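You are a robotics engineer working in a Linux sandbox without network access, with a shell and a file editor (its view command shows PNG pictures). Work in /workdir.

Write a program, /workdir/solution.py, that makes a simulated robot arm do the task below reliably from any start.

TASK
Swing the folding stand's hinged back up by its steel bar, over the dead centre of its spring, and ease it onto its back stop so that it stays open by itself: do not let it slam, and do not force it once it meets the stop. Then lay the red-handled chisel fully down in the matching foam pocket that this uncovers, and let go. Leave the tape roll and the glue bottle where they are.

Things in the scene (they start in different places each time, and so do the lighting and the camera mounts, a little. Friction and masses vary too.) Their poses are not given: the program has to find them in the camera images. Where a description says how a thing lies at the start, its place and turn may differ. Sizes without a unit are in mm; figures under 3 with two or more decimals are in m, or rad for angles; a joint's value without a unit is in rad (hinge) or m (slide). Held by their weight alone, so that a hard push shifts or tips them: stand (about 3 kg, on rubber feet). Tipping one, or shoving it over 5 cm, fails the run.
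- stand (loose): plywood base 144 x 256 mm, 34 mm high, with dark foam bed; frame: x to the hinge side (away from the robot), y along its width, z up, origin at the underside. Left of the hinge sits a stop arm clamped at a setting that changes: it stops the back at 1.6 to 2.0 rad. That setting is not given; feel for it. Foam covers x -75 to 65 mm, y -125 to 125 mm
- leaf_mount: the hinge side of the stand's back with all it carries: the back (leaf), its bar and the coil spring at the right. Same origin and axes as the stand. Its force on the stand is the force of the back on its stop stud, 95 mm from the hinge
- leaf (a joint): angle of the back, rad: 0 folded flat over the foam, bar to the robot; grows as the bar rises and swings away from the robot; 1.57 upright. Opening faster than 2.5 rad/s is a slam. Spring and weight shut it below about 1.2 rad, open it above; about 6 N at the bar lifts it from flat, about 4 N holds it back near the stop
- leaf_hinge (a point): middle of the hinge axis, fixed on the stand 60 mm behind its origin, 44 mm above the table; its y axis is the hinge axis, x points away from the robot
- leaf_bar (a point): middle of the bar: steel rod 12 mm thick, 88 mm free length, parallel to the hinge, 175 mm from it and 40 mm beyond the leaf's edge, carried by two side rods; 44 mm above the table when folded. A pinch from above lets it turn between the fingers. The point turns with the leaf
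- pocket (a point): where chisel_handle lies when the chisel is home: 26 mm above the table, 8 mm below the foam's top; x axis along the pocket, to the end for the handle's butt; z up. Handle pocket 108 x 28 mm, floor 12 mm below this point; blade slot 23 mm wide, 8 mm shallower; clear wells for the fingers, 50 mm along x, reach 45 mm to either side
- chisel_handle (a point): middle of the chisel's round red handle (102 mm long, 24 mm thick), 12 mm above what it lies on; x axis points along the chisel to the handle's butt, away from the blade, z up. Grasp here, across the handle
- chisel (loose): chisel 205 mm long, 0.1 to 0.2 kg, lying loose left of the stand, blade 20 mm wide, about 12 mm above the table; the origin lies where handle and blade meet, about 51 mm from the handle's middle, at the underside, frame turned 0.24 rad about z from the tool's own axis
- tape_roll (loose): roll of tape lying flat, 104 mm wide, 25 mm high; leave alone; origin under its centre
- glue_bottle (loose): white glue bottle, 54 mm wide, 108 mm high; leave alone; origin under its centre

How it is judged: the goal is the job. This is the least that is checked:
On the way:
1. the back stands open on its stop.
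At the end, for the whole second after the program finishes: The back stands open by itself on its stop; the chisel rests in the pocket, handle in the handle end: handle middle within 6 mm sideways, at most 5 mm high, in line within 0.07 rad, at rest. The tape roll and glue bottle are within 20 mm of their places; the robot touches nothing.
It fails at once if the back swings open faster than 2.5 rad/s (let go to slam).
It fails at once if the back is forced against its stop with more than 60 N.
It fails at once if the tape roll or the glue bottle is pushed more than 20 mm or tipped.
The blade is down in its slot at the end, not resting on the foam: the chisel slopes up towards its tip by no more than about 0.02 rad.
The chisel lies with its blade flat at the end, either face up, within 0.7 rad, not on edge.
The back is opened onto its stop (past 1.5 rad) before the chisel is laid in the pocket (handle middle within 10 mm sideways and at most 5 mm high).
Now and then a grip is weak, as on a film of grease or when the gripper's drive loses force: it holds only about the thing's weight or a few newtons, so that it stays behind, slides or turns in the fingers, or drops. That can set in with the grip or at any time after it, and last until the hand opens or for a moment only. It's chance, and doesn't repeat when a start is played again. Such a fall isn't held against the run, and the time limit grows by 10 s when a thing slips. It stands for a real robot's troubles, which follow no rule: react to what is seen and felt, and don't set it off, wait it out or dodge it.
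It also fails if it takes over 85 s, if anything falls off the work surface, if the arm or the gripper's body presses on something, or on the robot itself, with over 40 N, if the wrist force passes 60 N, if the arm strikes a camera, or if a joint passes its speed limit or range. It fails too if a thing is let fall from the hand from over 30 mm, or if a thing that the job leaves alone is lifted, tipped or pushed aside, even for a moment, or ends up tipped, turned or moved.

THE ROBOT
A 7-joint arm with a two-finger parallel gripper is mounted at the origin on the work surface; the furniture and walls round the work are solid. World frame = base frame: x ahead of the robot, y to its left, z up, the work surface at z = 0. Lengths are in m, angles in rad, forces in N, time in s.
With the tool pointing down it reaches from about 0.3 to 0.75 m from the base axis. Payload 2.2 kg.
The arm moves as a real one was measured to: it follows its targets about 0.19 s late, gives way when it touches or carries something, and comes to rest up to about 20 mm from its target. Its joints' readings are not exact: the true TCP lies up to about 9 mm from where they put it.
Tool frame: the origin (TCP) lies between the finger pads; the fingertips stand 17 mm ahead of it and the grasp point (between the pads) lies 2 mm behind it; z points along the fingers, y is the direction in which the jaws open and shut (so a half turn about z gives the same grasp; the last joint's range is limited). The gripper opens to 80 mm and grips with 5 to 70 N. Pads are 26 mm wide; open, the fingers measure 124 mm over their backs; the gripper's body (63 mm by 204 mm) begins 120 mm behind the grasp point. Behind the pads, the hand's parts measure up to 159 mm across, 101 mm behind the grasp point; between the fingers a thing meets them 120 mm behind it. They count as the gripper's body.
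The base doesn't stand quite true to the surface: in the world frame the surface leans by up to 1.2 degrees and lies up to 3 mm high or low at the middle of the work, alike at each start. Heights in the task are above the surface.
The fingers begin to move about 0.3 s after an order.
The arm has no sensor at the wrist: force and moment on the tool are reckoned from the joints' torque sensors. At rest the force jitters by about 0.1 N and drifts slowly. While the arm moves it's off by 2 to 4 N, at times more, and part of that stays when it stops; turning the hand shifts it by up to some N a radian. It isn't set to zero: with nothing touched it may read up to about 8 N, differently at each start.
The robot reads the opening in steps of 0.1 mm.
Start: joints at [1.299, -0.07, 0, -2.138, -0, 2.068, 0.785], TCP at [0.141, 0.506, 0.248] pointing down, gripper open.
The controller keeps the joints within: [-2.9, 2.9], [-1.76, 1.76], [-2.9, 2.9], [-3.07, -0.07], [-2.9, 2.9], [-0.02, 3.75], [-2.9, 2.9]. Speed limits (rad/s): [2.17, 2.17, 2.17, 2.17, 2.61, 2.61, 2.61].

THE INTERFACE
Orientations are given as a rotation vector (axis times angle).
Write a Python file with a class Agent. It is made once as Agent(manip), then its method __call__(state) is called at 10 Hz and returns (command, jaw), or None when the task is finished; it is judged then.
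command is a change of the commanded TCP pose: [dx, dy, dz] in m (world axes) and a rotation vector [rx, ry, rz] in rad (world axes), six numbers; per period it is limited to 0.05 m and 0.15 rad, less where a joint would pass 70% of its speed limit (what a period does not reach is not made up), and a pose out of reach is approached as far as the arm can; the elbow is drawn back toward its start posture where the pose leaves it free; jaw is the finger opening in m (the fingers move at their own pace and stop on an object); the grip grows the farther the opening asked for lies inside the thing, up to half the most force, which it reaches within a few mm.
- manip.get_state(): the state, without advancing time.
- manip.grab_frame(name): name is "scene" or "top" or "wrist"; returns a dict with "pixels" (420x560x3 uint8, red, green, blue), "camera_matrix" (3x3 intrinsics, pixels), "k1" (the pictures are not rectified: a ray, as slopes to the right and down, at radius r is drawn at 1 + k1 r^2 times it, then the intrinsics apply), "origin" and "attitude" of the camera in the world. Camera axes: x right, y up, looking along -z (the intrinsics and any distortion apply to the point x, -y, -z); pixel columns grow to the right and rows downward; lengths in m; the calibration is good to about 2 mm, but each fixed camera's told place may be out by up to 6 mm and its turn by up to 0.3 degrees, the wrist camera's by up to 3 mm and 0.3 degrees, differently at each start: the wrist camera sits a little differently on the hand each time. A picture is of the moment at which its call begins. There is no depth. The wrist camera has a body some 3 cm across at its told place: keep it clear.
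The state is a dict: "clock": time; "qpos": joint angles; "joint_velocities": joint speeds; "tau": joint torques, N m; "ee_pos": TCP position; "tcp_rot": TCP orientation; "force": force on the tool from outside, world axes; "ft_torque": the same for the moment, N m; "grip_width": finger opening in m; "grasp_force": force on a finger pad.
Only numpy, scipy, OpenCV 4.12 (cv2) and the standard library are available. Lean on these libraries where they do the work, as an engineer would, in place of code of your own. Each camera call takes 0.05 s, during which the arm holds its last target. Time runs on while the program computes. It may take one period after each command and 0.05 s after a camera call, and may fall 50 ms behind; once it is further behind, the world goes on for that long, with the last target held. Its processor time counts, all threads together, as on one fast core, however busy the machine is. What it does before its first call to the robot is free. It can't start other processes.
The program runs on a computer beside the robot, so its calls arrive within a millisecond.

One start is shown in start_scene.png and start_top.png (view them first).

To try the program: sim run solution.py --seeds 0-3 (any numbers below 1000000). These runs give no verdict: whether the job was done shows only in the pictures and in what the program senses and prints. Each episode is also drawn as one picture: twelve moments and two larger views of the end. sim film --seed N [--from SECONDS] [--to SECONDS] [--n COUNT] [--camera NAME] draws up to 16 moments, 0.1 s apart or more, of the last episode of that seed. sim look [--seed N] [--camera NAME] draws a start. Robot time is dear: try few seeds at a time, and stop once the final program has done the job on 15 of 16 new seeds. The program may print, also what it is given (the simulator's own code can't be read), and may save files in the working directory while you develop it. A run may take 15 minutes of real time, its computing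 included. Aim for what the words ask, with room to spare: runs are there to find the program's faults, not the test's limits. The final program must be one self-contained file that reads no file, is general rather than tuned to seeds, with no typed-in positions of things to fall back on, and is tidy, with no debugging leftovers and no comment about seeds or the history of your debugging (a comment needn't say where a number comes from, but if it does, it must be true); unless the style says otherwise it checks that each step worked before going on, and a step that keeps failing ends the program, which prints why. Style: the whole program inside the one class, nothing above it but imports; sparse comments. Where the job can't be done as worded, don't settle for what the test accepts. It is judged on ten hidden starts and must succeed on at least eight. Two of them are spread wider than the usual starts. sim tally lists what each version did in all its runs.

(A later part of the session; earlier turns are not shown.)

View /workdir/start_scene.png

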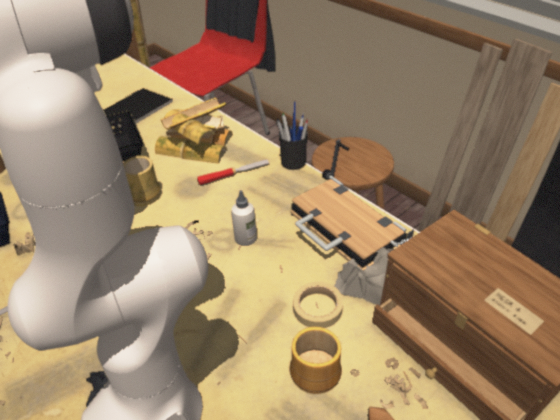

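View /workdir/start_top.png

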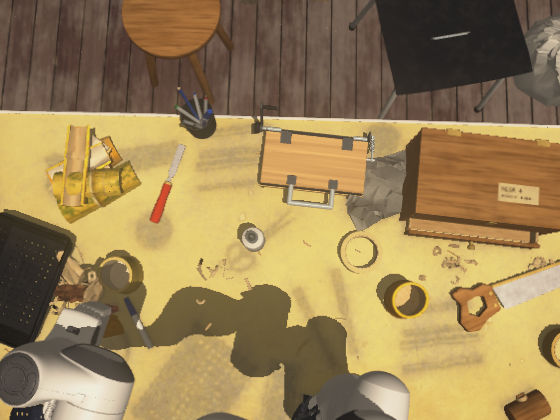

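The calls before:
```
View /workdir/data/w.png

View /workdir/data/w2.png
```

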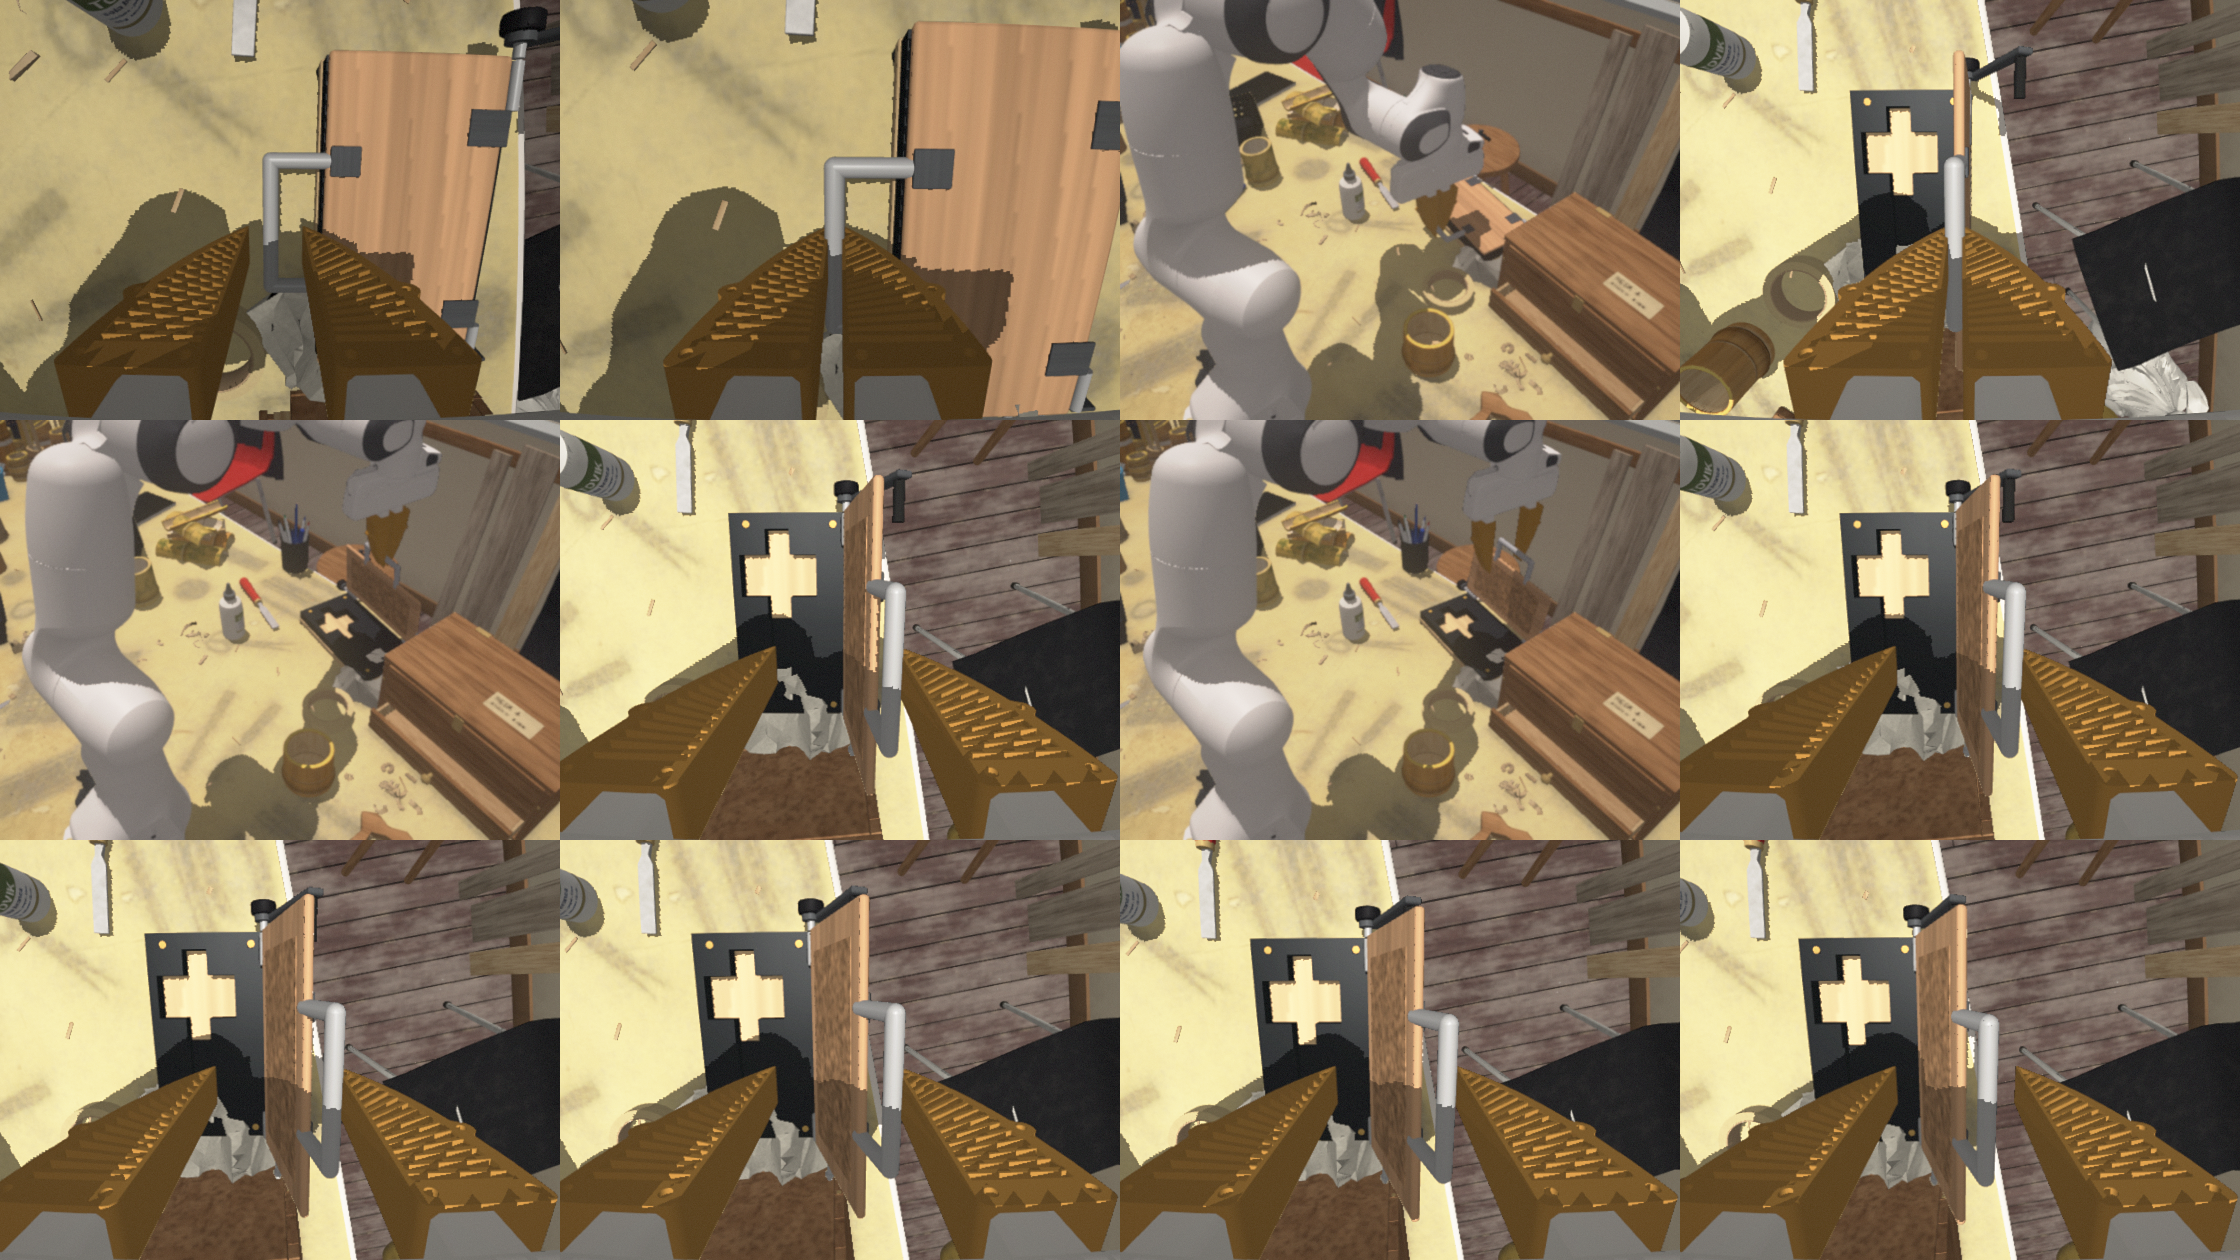

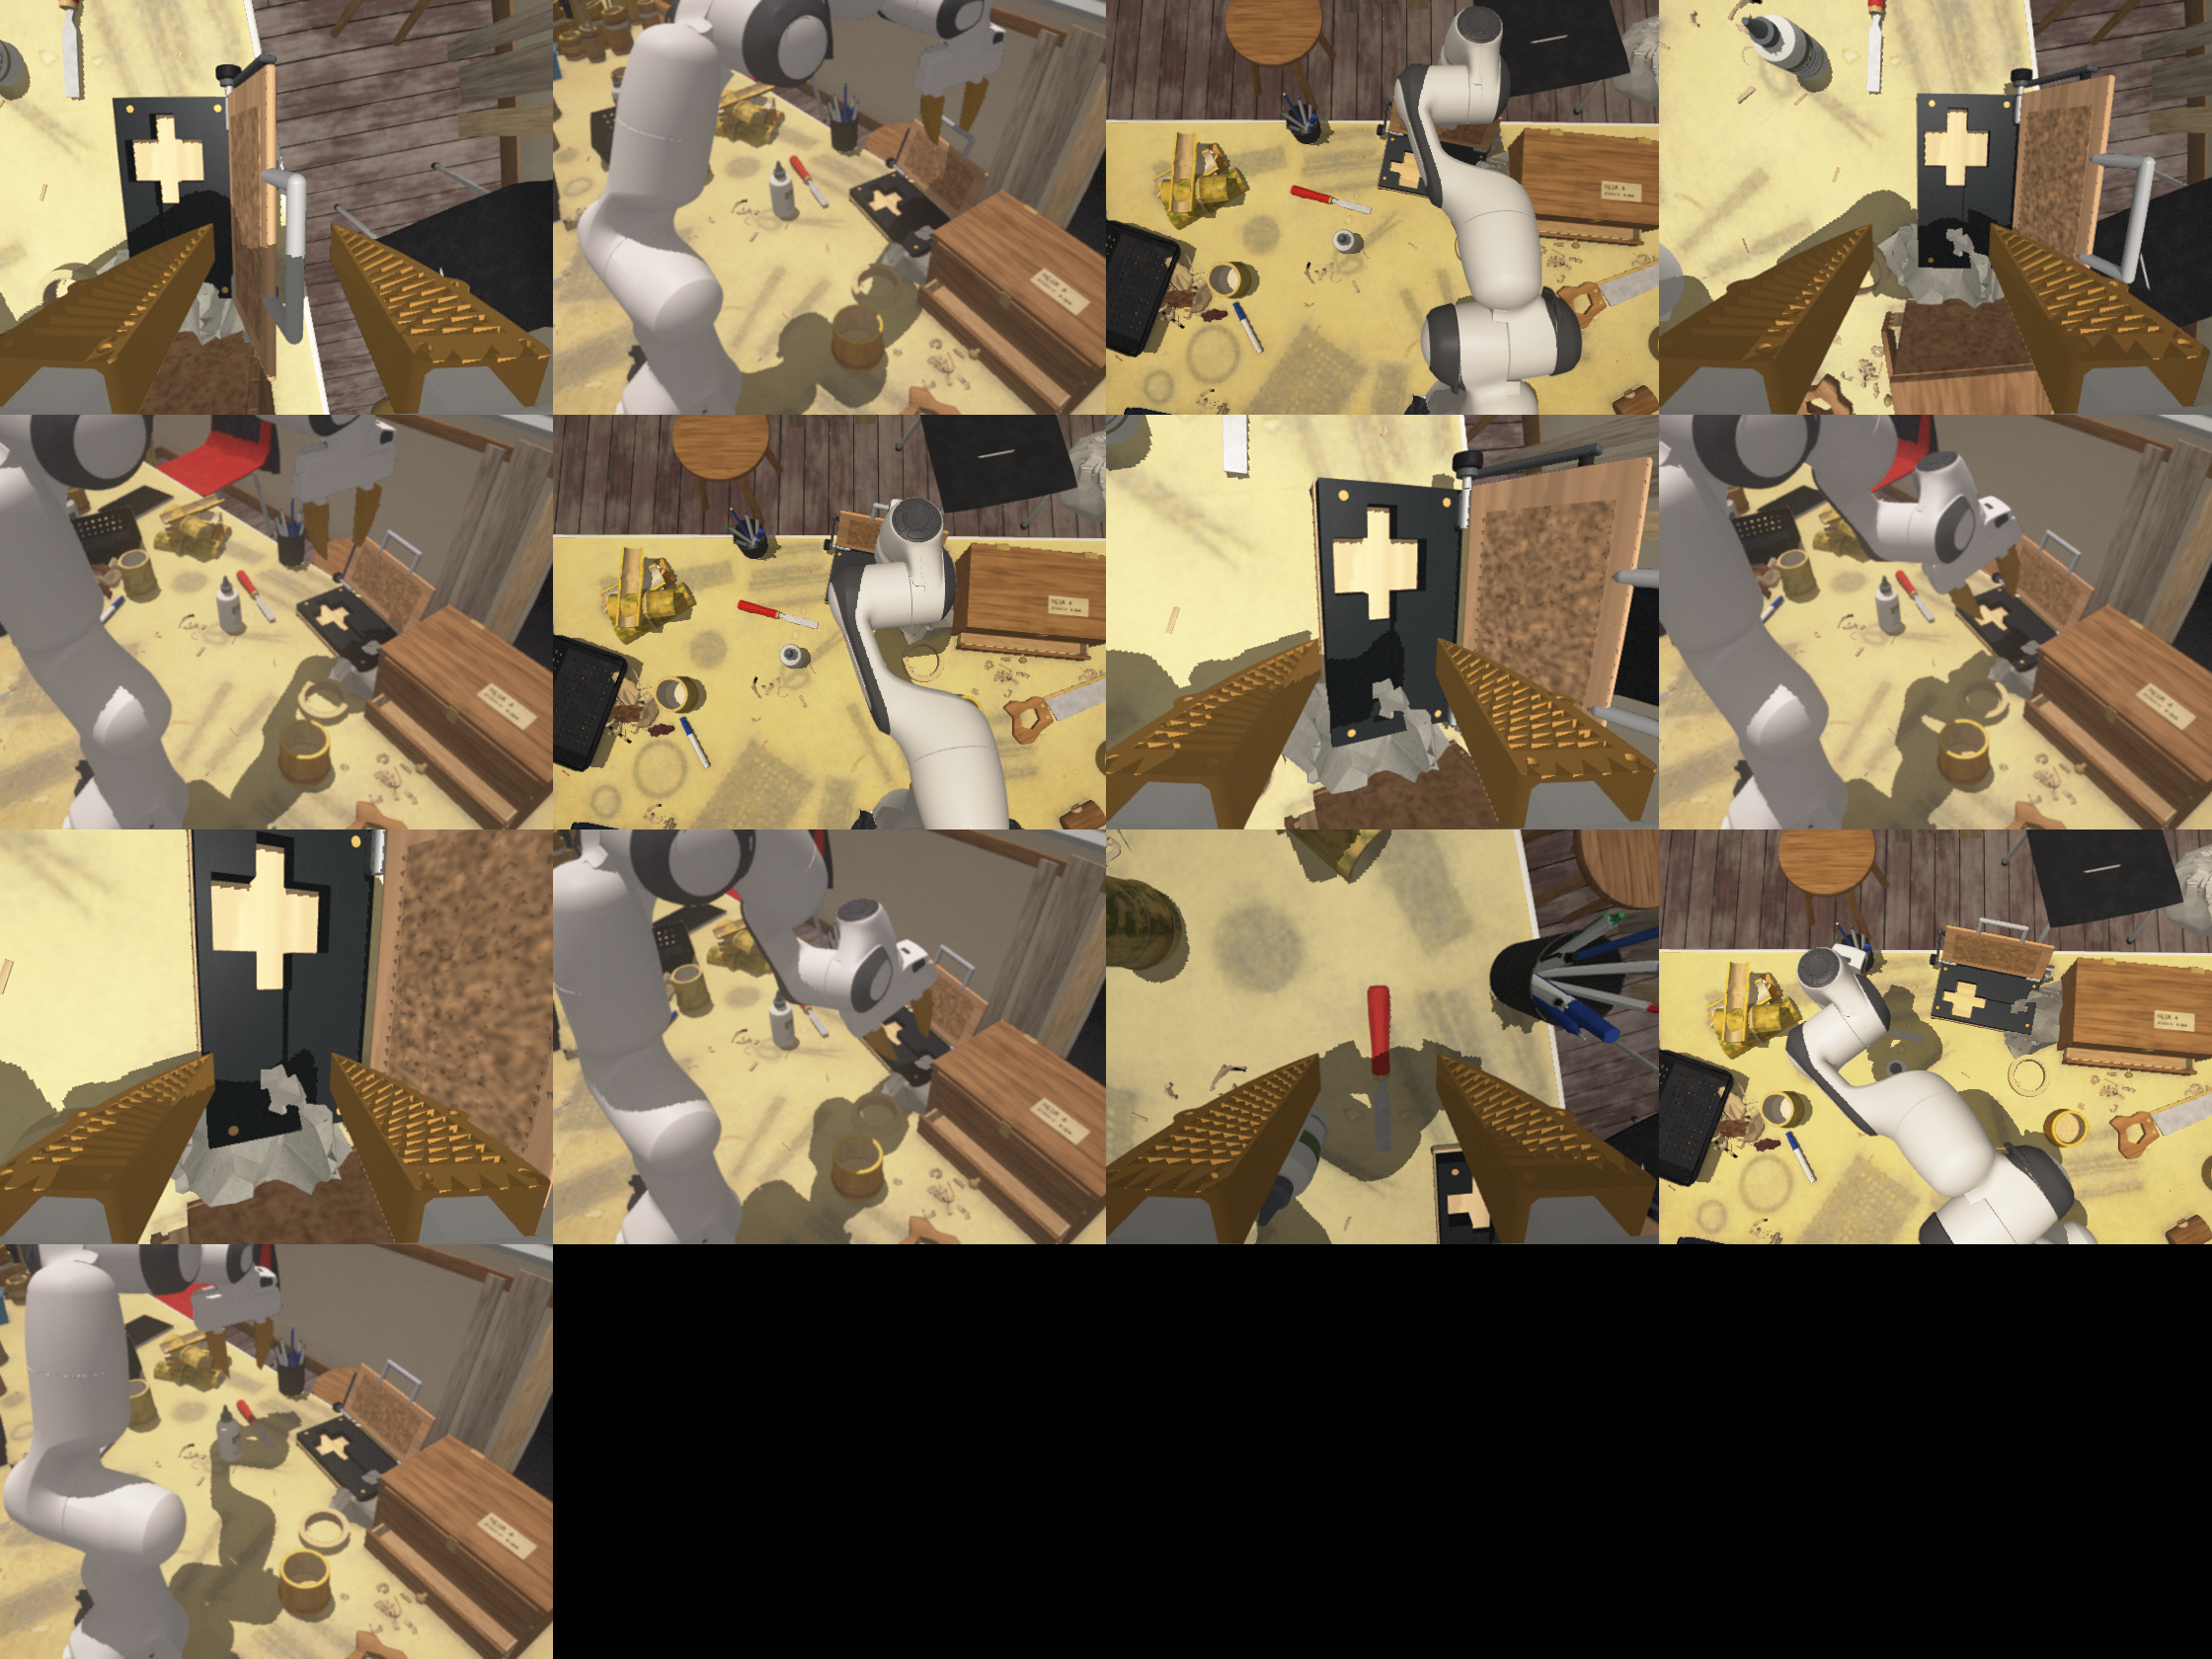

